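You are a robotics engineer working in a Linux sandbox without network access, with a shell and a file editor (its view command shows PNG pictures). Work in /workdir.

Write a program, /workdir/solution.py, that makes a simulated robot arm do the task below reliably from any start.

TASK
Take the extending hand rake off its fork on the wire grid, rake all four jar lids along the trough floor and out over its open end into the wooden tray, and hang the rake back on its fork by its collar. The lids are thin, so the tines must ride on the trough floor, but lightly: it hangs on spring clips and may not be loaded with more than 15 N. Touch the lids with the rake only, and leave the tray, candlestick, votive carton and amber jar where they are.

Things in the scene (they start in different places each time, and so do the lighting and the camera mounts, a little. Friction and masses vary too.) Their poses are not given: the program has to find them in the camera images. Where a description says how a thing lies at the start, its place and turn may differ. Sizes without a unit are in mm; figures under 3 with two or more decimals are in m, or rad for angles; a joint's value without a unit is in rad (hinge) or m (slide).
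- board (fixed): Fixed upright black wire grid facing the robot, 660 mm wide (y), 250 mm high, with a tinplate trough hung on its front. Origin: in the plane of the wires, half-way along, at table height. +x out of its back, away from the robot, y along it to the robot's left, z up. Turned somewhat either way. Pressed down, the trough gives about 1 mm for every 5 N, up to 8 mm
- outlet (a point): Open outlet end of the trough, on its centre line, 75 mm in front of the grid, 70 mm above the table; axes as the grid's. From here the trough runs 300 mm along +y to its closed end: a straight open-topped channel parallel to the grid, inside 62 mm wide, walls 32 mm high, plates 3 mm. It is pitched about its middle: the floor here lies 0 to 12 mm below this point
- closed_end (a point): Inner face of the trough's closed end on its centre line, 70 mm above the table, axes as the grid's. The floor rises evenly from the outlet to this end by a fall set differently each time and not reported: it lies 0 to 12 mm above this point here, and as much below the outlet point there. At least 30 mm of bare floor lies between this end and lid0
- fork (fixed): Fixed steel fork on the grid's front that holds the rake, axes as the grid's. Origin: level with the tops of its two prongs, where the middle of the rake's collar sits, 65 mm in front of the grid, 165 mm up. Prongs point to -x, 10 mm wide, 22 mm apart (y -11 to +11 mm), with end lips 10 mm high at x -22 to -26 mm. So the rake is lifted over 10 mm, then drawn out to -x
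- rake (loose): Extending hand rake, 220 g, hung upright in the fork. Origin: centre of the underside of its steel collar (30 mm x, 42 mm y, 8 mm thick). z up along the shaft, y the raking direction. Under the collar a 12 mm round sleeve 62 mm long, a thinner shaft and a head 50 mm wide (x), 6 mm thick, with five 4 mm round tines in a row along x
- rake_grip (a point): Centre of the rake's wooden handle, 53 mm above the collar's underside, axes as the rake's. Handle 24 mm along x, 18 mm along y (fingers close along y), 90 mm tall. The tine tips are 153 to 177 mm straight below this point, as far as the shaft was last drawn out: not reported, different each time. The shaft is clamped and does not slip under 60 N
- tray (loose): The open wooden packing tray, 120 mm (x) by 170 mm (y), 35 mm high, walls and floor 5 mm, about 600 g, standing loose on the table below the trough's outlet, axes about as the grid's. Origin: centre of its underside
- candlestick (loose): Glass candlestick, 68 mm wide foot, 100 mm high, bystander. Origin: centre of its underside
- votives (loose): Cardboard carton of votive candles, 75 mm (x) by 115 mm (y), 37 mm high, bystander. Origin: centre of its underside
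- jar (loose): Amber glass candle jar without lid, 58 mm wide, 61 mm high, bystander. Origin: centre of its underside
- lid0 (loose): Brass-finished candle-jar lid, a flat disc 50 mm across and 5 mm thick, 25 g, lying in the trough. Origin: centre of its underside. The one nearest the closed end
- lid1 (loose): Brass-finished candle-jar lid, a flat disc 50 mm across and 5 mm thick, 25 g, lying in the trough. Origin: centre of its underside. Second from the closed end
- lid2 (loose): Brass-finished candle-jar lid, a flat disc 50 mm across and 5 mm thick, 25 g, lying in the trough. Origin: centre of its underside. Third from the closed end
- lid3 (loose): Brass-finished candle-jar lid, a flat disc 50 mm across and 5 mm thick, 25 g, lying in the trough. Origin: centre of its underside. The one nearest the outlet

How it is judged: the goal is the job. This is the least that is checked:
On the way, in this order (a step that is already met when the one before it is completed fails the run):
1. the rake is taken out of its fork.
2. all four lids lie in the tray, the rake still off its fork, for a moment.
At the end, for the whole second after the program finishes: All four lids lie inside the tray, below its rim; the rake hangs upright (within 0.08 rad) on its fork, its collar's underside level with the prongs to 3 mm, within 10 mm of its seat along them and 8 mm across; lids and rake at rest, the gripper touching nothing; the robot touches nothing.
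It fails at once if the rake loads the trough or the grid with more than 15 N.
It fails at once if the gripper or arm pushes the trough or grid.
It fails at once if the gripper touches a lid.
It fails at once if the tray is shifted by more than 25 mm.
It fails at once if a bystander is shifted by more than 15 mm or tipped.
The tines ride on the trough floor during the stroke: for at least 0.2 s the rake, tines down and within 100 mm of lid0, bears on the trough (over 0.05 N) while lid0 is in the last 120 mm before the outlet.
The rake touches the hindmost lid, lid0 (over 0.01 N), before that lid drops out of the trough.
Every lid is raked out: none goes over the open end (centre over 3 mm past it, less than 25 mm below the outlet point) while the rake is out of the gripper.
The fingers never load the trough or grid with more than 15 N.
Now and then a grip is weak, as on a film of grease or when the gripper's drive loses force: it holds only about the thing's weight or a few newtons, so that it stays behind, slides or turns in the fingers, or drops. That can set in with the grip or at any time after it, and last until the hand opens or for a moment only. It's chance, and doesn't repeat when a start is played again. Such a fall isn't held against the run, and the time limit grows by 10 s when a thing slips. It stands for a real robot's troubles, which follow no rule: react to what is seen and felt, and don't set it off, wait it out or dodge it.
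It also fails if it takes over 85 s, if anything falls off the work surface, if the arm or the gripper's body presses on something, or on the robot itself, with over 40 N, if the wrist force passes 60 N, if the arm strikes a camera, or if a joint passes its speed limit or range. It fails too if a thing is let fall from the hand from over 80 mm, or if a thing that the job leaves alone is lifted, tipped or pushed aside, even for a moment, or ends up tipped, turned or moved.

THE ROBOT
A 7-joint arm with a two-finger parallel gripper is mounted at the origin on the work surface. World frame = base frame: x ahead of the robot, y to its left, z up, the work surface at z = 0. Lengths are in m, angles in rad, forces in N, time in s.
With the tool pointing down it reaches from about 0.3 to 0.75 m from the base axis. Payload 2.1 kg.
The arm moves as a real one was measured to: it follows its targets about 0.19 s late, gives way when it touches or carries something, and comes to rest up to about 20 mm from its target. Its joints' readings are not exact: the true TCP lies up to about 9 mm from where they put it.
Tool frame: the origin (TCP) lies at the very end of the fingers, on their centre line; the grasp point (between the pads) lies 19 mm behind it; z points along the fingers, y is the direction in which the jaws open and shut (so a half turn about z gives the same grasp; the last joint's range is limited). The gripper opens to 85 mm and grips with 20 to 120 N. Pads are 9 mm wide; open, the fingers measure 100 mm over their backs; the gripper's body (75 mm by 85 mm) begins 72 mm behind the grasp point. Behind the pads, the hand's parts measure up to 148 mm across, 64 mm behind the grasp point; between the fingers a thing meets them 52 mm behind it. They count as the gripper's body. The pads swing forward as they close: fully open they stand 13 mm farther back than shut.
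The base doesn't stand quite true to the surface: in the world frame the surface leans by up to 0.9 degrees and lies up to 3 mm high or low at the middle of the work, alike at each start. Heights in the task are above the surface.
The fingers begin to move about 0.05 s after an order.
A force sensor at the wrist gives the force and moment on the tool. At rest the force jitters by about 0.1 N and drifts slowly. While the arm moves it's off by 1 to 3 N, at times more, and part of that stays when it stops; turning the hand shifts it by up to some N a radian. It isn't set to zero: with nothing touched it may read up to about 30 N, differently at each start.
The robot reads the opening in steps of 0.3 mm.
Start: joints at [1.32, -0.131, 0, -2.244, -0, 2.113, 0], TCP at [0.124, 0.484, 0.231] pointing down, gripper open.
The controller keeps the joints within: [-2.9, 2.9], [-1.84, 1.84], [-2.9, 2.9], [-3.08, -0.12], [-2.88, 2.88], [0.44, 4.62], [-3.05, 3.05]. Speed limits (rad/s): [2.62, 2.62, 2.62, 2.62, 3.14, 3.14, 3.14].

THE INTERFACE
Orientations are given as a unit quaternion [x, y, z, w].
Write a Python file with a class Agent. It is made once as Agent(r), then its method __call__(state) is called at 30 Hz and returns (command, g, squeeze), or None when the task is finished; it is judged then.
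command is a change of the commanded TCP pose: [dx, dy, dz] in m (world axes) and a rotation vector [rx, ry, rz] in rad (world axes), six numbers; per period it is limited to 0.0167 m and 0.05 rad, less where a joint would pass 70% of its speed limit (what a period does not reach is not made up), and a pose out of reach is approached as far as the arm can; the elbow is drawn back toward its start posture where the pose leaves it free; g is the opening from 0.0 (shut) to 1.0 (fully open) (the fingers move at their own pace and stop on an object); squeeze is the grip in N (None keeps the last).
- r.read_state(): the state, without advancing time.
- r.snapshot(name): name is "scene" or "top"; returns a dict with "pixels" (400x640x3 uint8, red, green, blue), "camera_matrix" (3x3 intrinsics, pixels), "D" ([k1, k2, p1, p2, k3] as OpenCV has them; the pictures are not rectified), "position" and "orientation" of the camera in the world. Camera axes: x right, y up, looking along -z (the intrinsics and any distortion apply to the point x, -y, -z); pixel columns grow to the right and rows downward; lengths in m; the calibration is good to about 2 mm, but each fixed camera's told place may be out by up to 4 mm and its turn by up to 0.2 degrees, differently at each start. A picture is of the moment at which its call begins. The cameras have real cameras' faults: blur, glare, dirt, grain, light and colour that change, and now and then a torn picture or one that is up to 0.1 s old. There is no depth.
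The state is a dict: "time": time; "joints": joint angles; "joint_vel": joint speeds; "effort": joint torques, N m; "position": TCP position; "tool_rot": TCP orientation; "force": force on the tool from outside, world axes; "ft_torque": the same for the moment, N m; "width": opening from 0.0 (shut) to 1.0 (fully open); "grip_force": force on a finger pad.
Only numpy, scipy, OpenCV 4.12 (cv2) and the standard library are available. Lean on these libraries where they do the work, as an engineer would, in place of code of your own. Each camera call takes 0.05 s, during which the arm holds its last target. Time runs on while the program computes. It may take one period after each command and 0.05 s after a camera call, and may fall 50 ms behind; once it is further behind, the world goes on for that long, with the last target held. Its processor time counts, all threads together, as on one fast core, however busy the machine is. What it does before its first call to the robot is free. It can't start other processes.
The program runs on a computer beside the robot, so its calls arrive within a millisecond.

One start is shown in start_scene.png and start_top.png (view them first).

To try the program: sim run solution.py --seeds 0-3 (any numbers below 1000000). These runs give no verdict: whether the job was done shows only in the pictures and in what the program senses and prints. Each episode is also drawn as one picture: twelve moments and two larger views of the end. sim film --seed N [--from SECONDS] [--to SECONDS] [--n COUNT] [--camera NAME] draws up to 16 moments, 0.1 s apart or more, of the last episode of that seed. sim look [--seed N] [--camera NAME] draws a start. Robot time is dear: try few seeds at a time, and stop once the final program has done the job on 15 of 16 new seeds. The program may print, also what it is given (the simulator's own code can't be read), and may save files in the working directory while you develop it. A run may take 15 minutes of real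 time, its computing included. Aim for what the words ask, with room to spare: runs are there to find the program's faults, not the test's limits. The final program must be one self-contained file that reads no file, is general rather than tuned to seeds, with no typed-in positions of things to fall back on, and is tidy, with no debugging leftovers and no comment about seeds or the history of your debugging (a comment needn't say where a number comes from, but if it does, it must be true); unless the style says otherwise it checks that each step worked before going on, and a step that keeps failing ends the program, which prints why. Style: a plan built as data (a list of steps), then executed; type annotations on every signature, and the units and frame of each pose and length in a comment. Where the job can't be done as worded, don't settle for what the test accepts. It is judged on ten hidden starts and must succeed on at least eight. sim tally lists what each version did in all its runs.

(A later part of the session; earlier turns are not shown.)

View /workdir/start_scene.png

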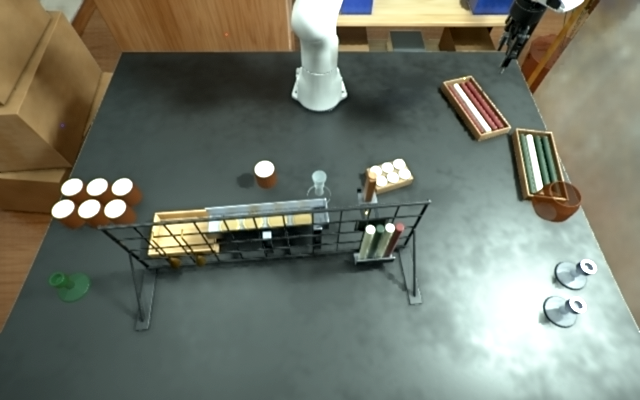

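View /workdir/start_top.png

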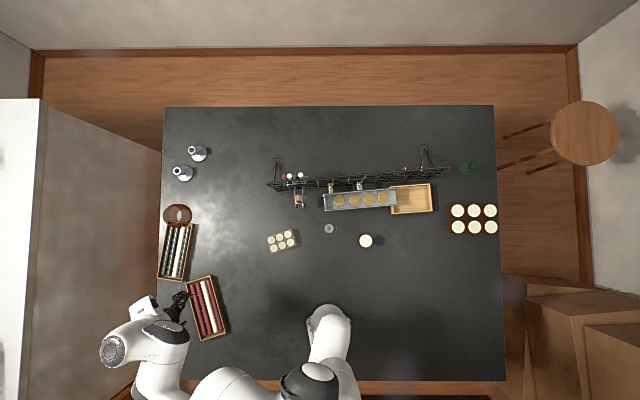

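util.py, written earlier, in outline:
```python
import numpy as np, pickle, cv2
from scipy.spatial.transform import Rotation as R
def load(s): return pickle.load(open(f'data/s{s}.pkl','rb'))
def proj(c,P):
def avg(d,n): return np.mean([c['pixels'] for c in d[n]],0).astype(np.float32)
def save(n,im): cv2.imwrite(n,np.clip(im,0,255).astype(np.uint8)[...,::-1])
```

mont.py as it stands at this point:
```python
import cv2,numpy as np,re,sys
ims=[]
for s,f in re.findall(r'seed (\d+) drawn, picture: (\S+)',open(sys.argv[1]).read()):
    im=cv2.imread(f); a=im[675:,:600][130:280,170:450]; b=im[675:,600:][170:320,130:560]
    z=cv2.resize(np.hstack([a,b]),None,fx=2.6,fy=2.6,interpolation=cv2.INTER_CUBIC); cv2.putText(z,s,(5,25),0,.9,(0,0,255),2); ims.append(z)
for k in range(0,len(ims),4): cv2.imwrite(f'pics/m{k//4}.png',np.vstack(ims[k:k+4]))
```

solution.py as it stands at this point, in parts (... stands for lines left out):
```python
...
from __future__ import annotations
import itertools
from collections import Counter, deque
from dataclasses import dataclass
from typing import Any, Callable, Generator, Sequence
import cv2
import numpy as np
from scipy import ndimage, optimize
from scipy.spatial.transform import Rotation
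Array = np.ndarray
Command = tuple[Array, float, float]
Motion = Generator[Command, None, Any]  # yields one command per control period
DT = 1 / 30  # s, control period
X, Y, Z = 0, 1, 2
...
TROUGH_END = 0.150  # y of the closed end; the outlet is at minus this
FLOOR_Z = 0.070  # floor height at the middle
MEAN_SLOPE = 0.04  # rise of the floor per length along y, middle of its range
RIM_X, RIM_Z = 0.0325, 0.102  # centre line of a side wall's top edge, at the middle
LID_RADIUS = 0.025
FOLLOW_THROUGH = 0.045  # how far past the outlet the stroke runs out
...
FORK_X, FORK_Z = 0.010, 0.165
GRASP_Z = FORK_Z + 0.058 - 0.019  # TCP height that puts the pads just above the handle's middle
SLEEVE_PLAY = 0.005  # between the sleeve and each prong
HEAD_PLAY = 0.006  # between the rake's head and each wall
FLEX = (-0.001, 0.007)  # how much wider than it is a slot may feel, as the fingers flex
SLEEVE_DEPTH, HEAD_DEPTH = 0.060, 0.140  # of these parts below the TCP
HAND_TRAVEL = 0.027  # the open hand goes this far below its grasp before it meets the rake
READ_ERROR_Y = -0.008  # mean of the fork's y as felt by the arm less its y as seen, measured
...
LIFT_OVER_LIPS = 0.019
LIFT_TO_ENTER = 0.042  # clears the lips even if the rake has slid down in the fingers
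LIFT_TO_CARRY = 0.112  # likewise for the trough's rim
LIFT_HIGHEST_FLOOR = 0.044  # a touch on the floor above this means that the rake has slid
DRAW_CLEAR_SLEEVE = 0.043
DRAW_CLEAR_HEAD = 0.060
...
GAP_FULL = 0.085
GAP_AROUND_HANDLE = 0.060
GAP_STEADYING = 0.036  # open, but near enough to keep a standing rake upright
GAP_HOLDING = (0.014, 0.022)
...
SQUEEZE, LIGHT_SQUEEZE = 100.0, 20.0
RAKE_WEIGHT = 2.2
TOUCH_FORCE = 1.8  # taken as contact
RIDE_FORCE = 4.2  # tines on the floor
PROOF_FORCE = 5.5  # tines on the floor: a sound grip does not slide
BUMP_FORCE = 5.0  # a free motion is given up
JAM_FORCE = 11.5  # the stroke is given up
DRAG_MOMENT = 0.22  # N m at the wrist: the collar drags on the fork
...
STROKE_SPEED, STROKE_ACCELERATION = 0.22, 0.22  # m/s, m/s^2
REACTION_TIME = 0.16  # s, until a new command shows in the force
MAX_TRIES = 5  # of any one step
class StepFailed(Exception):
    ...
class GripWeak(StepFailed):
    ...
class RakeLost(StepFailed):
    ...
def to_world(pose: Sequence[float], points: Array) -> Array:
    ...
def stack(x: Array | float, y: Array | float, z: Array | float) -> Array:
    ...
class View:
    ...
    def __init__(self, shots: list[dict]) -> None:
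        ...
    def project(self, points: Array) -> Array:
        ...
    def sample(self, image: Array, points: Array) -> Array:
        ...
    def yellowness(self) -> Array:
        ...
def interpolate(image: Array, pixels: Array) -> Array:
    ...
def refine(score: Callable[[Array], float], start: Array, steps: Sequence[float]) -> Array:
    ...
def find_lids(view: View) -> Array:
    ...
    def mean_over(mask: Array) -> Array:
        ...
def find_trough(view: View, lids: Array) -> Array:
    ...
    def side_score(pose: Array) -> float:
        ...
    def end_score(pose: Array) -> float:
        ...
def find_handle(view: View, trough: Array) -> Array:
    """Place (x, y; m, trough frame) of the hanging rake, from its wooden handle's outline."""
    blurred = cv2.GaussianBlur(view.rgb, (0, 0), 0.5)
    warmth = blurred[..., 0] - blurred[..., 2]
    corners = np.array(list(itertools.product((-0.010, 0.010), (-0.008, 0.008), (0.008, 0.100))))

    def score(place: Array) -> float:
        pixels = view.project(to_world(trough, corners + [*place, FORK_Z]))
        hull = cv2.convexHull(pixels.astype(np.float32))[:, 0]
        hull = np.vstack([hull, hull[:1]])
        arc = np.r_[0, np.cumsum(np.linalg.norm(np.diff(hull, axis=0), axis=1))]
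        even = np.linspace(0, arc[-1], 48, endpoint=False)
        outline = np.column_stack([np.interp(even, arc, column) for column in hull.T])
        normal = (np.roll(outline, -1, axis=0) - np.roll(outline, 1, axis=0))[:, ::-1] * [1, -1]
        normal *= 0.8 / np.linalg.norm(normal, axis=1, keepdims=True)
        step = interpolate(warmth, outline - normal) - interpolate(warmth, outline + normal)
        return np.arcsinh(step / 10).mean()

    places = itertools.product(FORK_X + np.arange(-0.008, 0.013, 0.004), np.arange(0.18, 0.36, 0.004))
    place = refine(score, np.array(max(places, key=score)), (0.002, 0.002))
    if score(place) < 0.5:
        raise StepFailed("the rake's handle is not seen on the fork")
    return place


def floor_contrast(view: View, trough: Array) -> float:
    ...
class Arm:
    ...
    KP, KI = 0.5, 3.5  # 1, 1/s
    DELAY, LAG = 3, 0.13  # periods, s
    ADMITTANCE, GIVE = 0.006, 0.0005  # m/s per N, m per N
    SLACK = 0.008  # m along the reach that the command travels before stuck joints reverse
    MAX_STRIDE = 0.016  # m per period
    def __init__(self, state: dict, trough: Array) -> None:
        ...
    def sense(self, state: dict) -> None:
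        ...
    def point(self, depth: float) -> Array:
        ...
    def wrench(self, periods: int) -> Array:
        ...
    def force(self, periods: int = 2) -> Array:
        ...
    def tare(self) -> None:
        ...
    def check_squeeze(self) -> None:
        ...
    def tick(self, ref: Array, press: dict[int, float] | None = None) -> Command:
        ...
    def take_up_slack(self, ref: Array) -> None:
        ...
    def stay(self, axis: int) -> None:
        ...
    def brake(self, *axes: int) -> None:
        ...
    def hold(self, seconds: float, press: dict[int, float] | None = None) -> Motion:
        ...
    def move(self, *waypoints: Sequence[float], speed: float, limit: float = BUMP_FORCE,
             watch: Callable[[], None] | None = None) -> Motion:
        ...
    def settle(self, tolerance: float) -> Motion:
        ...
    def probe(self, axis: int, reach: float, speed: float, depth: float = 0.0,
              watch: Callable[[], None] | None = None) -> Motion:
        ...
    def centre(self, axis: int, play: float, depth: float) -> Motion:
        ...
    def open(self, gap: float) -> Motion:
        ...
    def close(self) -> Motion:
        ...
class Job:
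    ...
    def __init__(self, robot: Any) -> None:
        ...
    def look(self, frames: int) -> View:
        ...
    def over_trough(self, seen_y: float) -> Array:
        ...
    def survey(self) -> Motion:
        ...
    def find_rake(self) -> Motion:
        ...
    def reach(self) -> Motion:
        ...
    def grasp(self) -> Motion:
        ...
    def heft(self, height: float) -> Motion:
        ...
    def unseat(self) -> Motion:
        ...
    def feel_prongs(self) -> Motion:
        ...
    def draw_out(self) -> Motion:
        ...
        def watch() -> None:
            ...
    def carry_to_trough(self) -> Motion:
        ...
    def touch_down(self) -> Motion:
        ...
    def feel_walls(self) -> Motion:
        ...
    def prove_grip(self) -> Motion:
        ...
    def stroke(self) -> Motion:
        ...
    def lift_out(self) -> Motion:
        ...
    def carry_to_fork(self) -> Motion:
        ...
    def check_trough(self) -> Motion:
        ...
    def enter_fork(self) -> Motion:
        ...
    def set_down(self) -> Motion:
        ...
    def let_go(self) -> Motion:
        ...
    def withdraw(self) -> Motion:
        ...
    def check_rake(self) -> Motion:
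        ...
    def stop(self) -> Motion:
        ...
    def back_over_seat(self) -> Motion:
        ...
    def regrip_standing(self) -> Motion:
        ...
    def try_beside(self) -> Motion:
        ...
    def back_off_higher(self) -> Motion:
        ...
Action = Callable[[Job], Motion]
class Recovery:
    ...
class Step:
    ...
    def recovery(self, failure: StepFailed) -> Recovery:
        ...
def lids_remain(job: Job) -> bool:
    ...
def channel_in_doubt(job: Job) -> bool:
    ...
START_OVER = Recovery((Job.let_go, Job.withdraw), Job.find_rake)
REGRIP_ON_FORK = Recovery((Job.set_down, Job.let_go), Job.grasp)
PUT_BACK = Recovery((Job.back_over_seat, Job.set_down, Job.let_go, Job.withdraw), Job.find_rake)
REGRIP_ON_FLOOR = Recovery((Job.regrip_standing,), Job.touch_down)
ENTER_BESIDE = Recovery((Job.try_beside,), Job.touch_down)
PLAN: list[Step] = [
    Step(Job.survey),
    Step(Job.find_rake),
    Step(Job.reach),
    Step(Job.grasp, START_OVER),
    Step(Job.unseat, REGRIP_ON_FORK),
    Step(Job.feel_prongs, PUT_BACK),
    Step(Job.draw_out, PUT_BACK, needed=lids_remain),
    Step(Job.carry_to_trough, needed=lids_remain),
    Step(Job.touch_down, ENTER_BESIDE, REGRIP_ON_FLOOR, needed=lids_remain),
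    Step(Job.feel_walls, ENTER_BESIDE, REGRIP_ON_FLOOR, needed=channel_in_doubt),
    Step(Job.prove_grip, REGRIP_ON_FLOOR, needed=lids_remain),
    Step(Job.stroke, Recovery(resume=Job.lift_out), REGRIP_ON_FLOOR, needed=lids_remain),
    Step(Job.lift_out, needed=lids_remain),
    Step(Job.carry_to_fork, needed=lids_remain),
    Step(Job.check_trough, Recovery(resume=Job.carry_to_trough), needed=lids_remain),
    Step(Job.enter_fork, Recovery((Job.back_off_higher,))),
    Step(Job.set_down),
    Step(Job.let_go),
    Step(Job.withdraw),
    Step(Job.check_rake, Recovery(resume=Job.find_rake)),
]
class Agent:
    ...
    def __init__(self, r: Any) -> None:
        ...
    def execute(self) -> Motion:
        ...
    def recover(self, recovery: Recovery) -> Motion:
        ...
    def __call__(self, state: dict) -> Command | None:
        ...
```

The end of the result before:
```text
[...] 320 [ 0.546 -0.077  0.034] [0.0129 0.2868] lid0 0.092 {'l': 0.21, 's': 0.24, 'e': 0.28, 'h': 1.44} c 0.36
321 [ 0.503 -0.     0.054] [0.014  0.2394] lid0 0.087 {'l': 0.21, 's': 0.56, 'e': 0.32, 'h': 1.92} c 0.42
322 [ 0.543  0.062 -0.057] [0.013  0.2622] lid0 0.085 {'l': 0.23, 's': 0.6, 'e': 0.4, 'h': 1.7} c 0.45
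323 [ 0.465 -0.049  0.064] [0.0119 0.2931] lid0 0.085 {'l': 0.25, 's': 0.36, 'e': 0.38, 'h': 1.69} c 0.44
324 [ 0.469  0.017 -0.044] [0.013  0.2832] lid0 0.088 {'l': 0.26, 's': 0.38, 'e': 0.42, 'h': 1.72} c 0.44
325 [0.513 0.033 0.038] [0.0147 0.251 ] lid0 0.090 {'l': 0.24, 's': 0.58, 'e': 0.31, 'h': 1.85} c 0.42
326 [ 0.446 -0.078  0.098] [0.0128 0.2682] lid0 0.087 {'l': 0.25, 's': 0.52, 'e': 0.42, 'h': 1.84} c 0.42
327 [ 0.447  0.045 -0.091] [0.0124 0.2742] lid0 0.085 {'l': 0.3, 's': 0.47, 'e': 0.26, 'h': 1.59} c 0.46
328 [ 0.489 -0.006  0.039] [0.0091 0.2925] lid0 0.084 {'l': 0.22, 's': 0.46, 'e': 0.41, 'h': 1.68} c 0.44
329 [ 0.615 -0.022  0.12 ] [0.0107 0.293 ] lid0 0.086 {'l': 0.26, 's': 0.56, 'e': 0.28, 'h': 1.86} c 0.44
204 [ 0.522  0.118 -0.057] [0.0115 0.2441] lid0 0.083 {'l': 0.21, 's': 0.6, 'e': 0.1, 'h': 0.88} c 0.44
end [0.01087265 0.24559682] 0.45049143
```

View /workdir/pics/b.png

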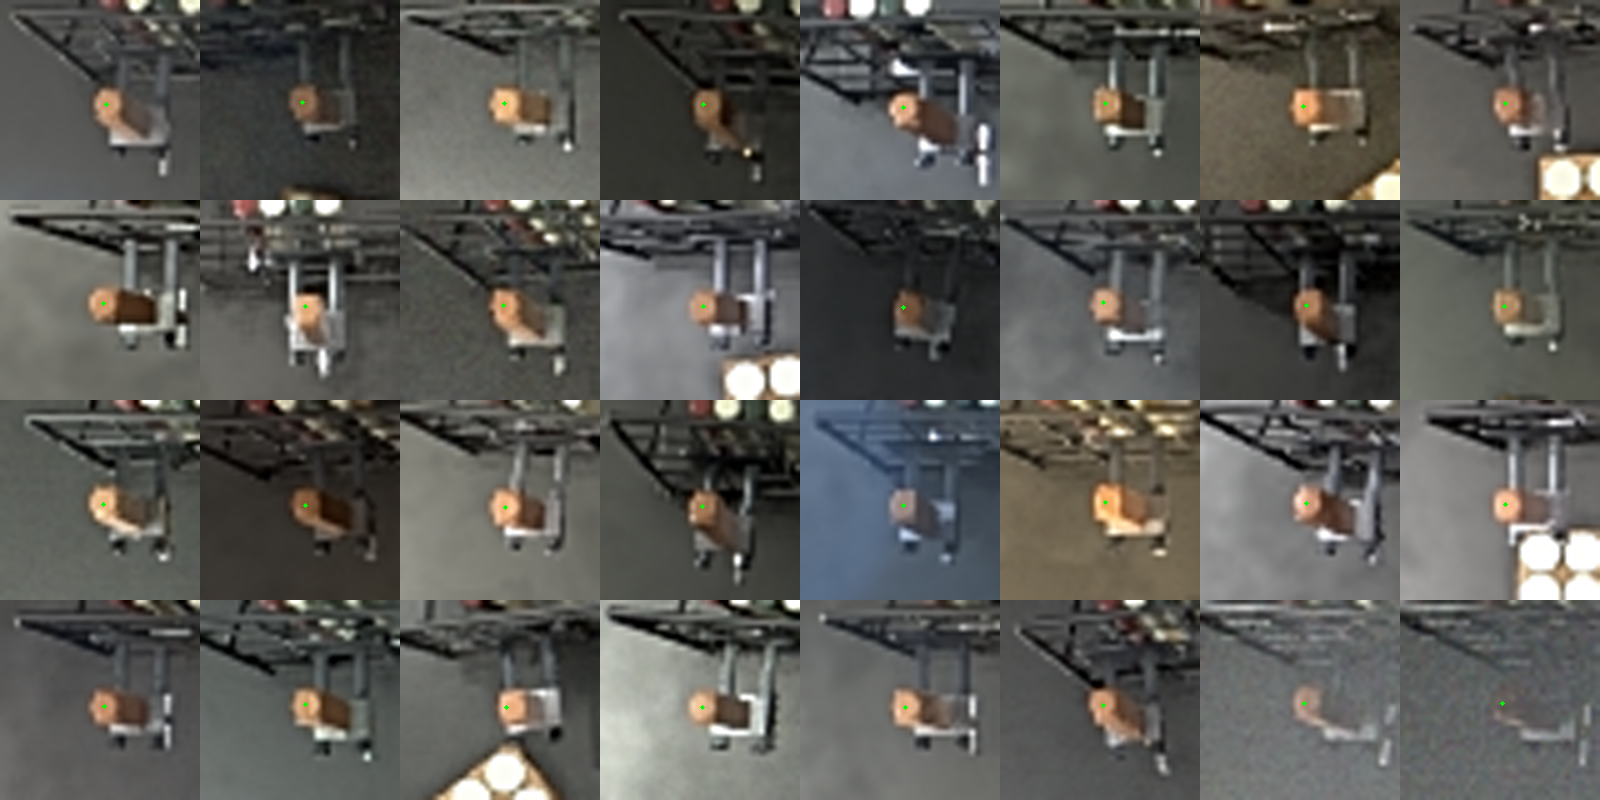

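```bash
cd /workdir; sed -i 's/if score(place) < 0.5:/if score(place) < 0.33:/' solution.py; python3 - <<'E'
from util import *
src=open('tmp_s.py').read().replace("np.arange(0.18, 0.36, 0.004)","np.r_[np.arange(0.176,0.19,0.004),np.arange(0.335, 0.40, 0.004)]"); open('tmp_t.py','w').write(src); import tmp_t as S
o=[]
for s in list(range(300,330))+list(range(16))+[204]:
    v=S.View(load(s)['top']); t=S.find_trough(v,S.find_lids(v)); S.find_handle(v,t); o.append(S.LOG['h'])
print('empty-spot scores',np.sort(o).round(2)[[0,23,-4,-3,-2,-1]])
E
sim run solution.py --seeds 208-223 > f1.log; sed 's/peaks (.*limit)://' f1.log | grep -v -e printed: -e drawn; sim tally | tail -1
python3 - <<'E'
import cv2,numpy as np,re
ims=[]
for s,f in re.findall(r'seed (\d+) drawn, picture: (\S+)',open('f1.log').read()):
    im=cv2.imread(f); a=im[675:,:600][150:265,170:435]
    z=cv2.resize(a,None,fx=3.6,fy=3.6,interpolation=cv2.INTER_CUBIC); cv2.putText(z,s,(5,25),0,.9,(0,0,255),2); ims.append(z)
for k in range(0,len(ims),8): cv2.imwrite(f'pics/m{k//8}.png',np.vstack([np.hstack(ims[i:i+2]) for i in range(k,k+8,2)]))
E
```

View /workdir/pics/m0.png

View /workdir/pics/m1.png

```text
empty-spot scores [0.01 0.05 0.17 0.18 0.21 0.33]
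seed 208: ran (45.84 s, 0.06 s of it while the program computed)
   {'wrist_N': 4.58, 'joint_speed': 0.3}
    Done: the trough is empty and the rake hangs on its fork.
seed 209: ran (45.13 s, 0.11 s of it while the program computed)
   {'wrist_N': 4.39, 'joint_speed': 0.33}
    Done: the trough is empty and the rake hangs on its fork.
seed 210: ran (45.48 s)
   {'wrist_N': 4.48, 'joint_speed': 0.31}
    Done: the trough is empty and the rake hangs on its fork.
seed 211: ran (44.91 s, 0.09 s of it while the program computed)
   {'wrist_N': 4.49, 'joint_speed': 0.31}
    Done: the trough is empty and the rake hangs on its fork.
seed 212: ran (46.34 s, 0.09 s of it while the program computed)
   {'wrist_N': 4.27, 'joint_speed': 0.34}
    Done: the trough is empty and the rake hangs on its fork.
seed 213: ran (44.74 s, 0.06 s of it while the program computed)
   {'wrist_N': 5.02, 'joint_speed': 0.32}
    Done: the trough is empty and the rake hangs on its fork.
seed 214: ran (47.37 s, 0.08 s of it while the program computed)
   {'wrist_N': 4.2, 'joint_speed': 0.29}
    unseat failed: the grip fell to 28 N
    Done: the trough is empty and the rake hangs on its fork.
seed 215: ran (44.95 s)
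   {'wrist_N': 4.28, 'joint_speed': 0.31}
    Done: the trough is empty and the rake hangs on its fork.
seed 216: ran (48.22 s, 0.07 s of it while the program computed)
   {'wrist_N': 4.05, 'joint_speed': 0.3}
    unseat failed: the grip fell to 45 N
    Done: the trough is empty and the rake hangs on its fork.
seed 217: ran (44.53 s, 0.17 s of it while the program computed)
   {'wrist_N': 4.37, 'joint_speed': 0.31}
    Done: the trough is empty and the rake hangs on its fork.
seed 218: ran (45.25 s)
   {'wrist_N': 4.45, 'joint_speed': 0.31}
    Done: the trough is empty and the rake hangs on its fork.
seed 219: ran (44.74 s, 0.19 s of it while the program computed)
   {'wrist_N': 4.45, 'joint_speed': 0.31}
    Done: the trough is empty and the rake hangs on its fork.
seed 220: ran (47.48 s)
   {'wrist_N': 4.68, 'joint_speed': 0.32}
    unseat failed: the grip fell to 50 N
    Done: the trough is empty and the rake hangs on its fork.
seed 221: ran (43.75 s, 0.07 s of it while the program computed)
   {'wrist_N': 4.69, 'joint_speed': 0.31}
    Done: the trough is empty and the rake hangs on its fork.
seed 222: ran (45.03 s, 0.12 s of it while the program computed)
   {'wrist_N': 4.32, 'joint_speed': 0.32}
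    Done: the trough is empty and the rake hangs on its fork.
seed 223: ran (46.44 s, 0.16 s of it while the program computed)
   {'wrist_N': 4.15, 'joint_speed': 0.37}
    Done: the trough is empty and the rake hangs on its fork.
16 run
version 18, solution.py as it stands: 16 runs, on seeds 208-223; peak wrist force 5 N, highest fall 25 mm, largest shift of a thing to be left alone 0 mm
```

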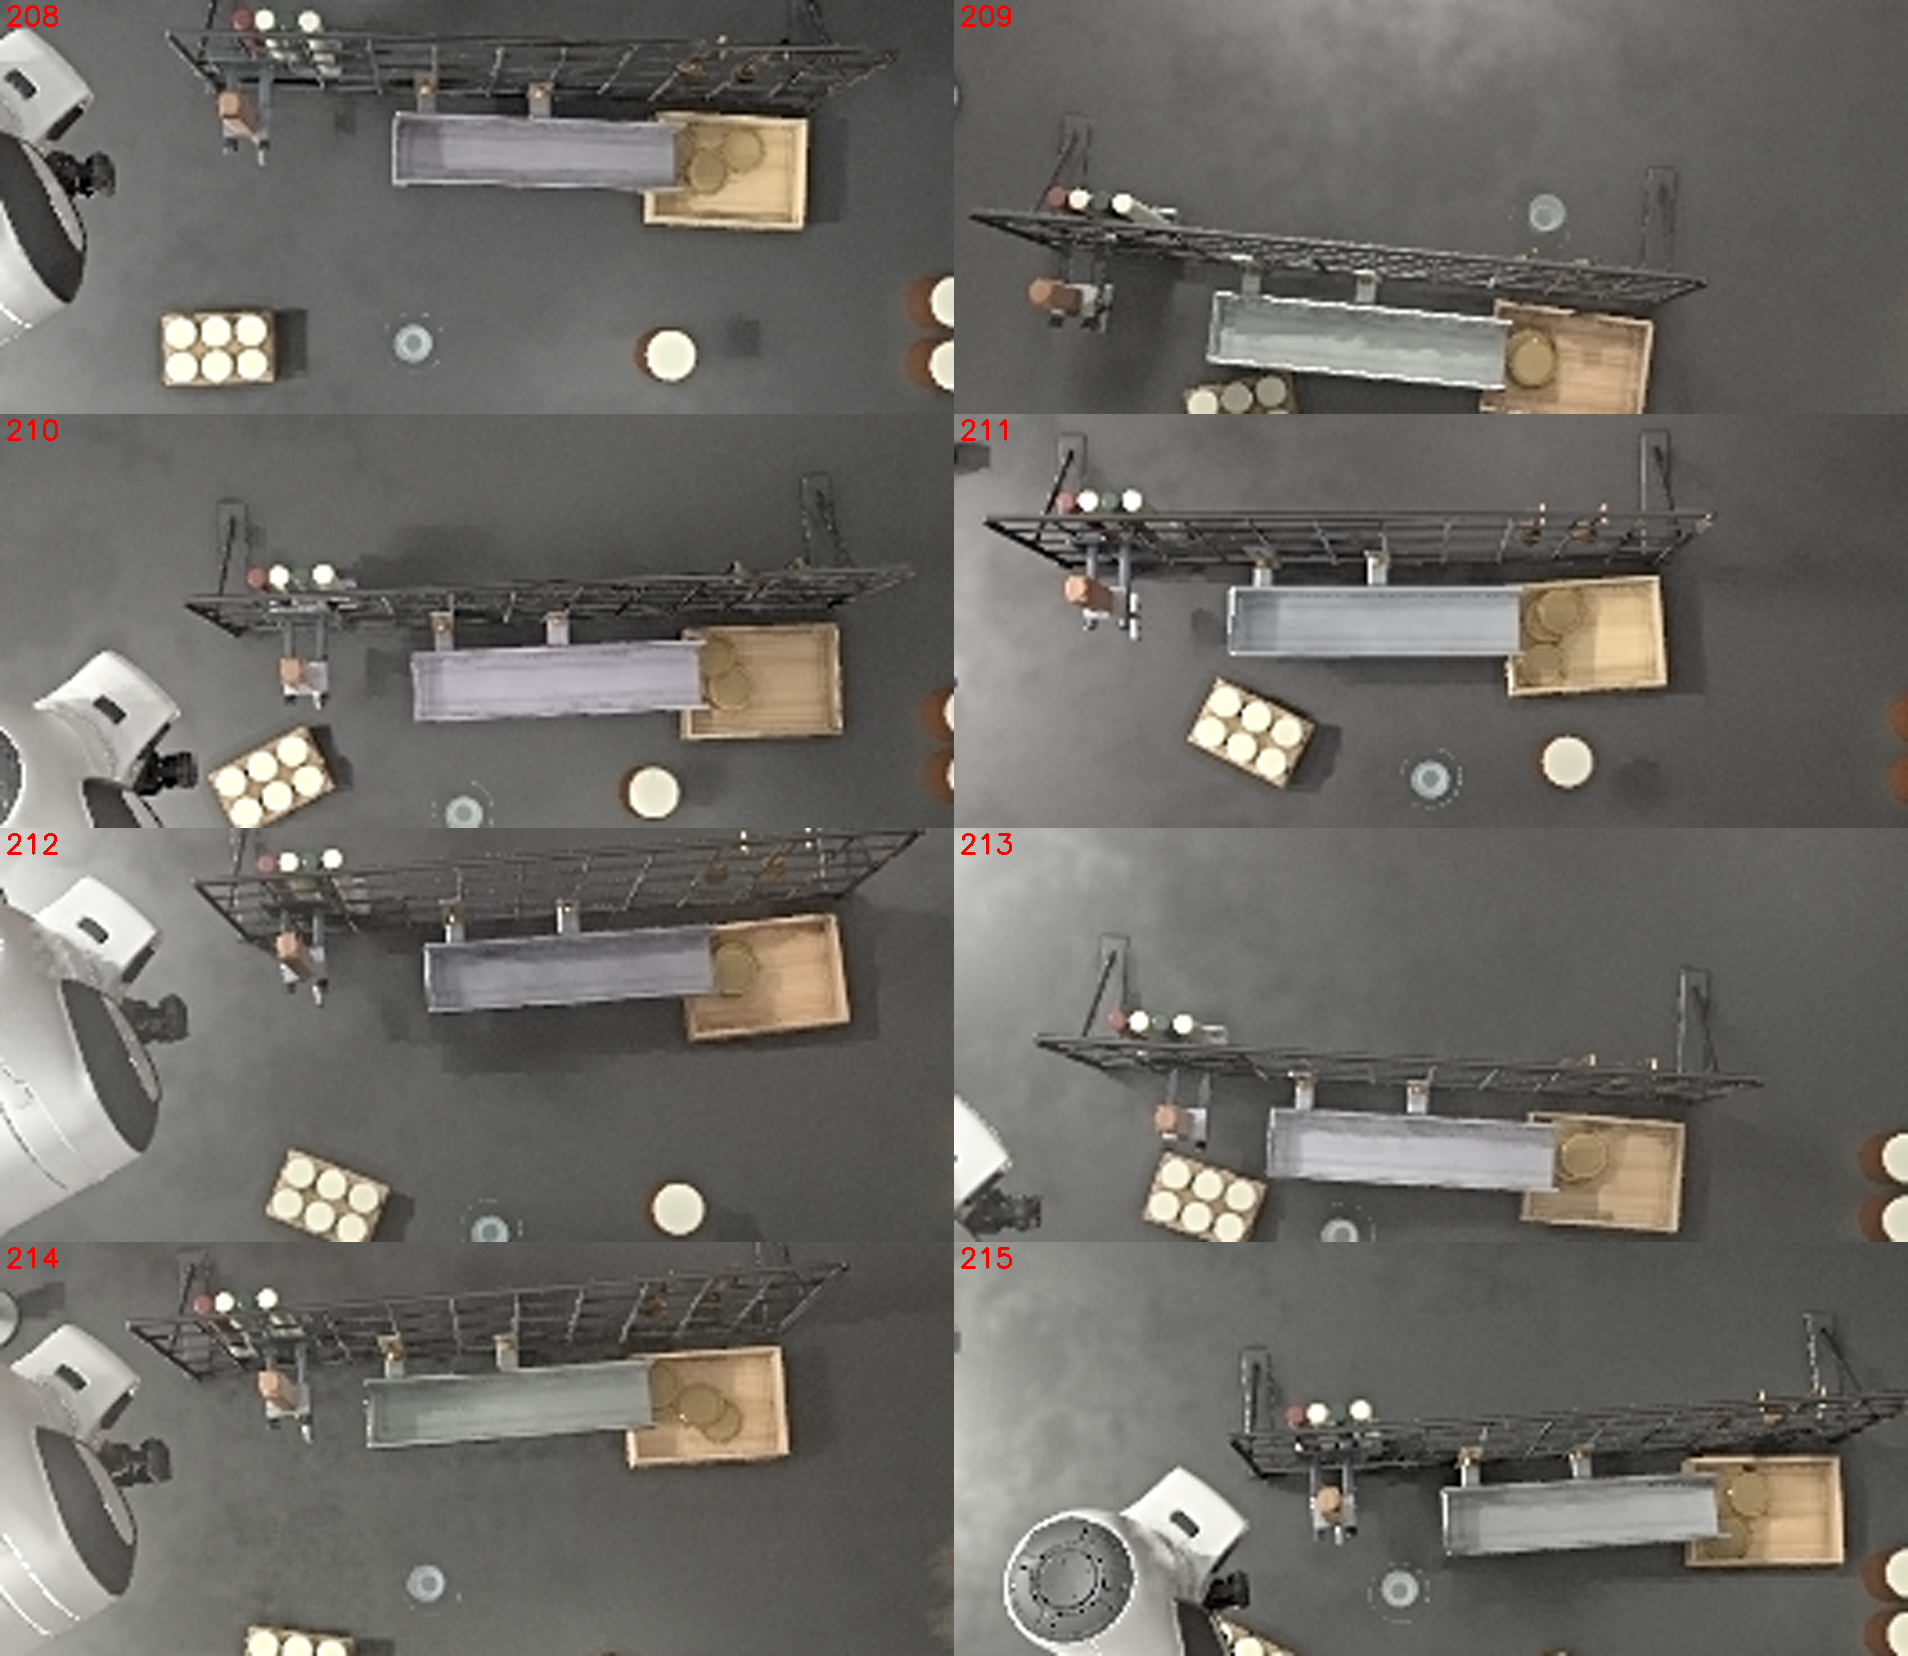

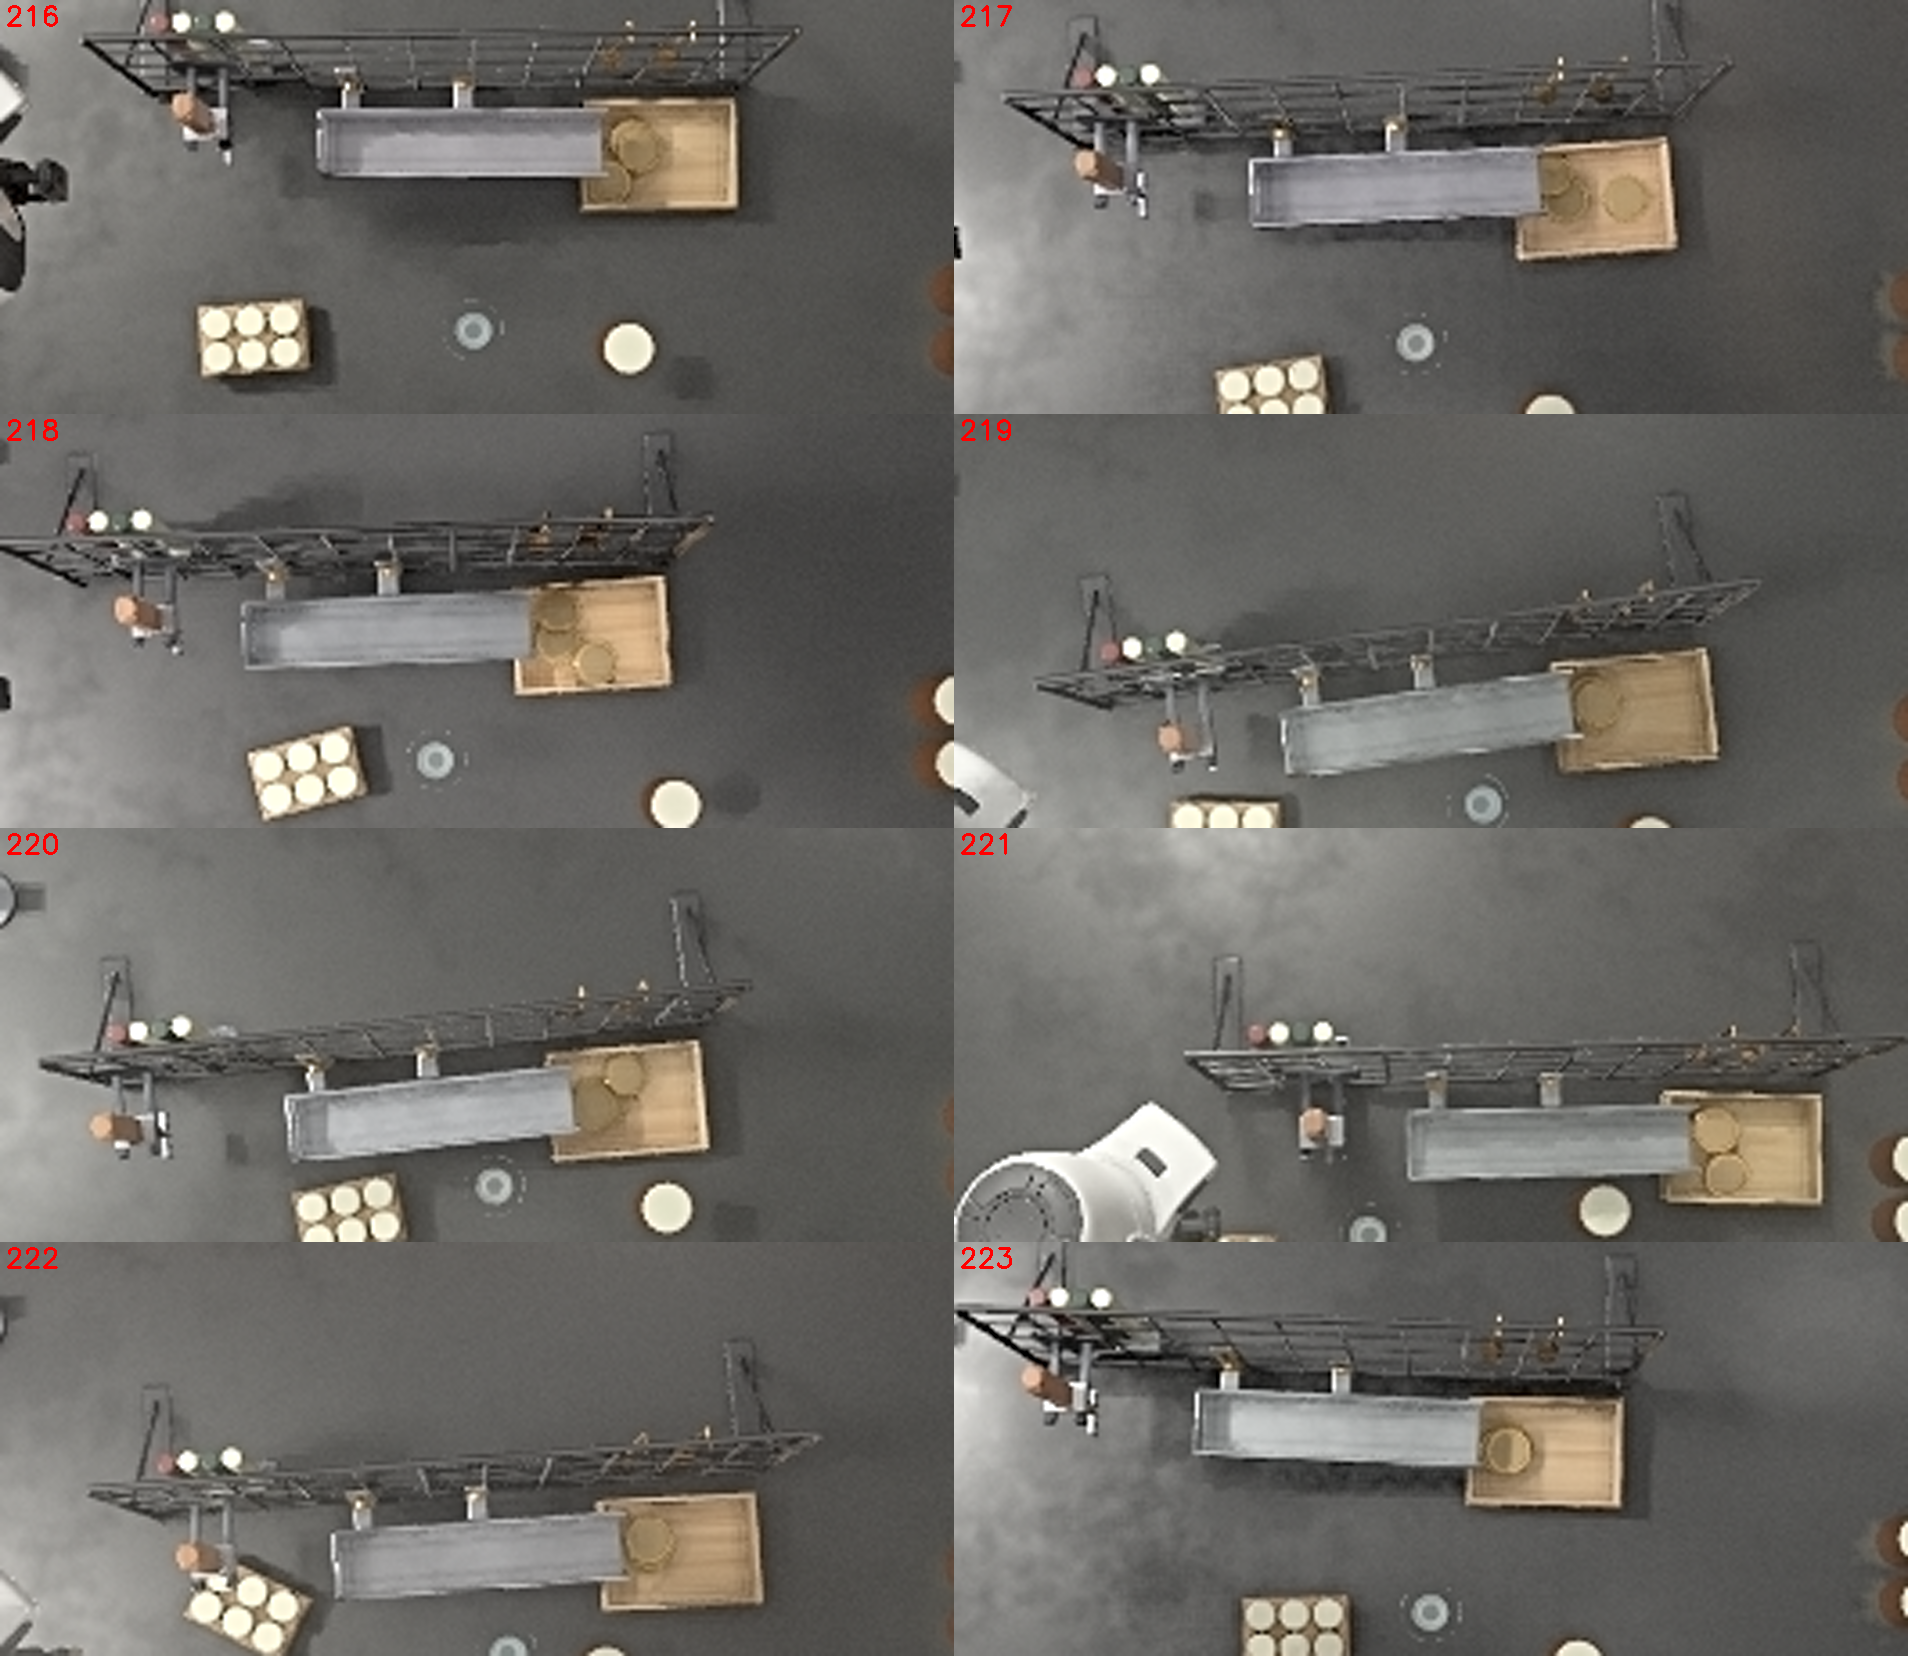

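```bash
cd /workdir; grep -n -i -E 'DBG|seed|pickle|print\(' solution.py; python3 - <<'E'
import ast,re
s=open('solution.py').read(); t=ast.parse(s)
print('unannotated',[f.name for f in ast.walk(t) if isinstance(f,ast.FunctionDef) and (f.returns is None or any(a.annotation is None and a.arg!='self' for a in f.args.args+f.args.kwonlyargs))])
print('unused',[n for n in set(re.findall(r'\b[A-Z][A-Z_]{2,}\b',s))|{f.name for f in ast.walk(t) if isinstance(f,ast.FunctionDef)} if len(re.findall(r'\b'+n+r'\b',s))<2])
E
mkdir -p dev && mv *.log *.sh cases.txt tr.pkl $(ls *.py | grep -v '^solution.py$') dev/; ls; sim tally | tail -1
```

```text
799:                print(f"{name} failed: {failure}")
802:                    print(f"Giving up: {name} failed {MAX_TRIES} times.")
808:                    print(f"Giving up: no recovery after {name}, as {second}.")
811:        print("Done: the trough is empty and the rake hangs on its fork.")
819:            print(f"recovery failed: {failure}")
unannotated []
unused ['__call__']
data
dev
pics
solution.py
start_scene.png
start_top.png
version 18, solution.py as it stands: 16 runs, on seeds 208-223; peak wrist force 5 N, highest fall 25 mm, largest shift of a thing to be left alone 0 mm
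```

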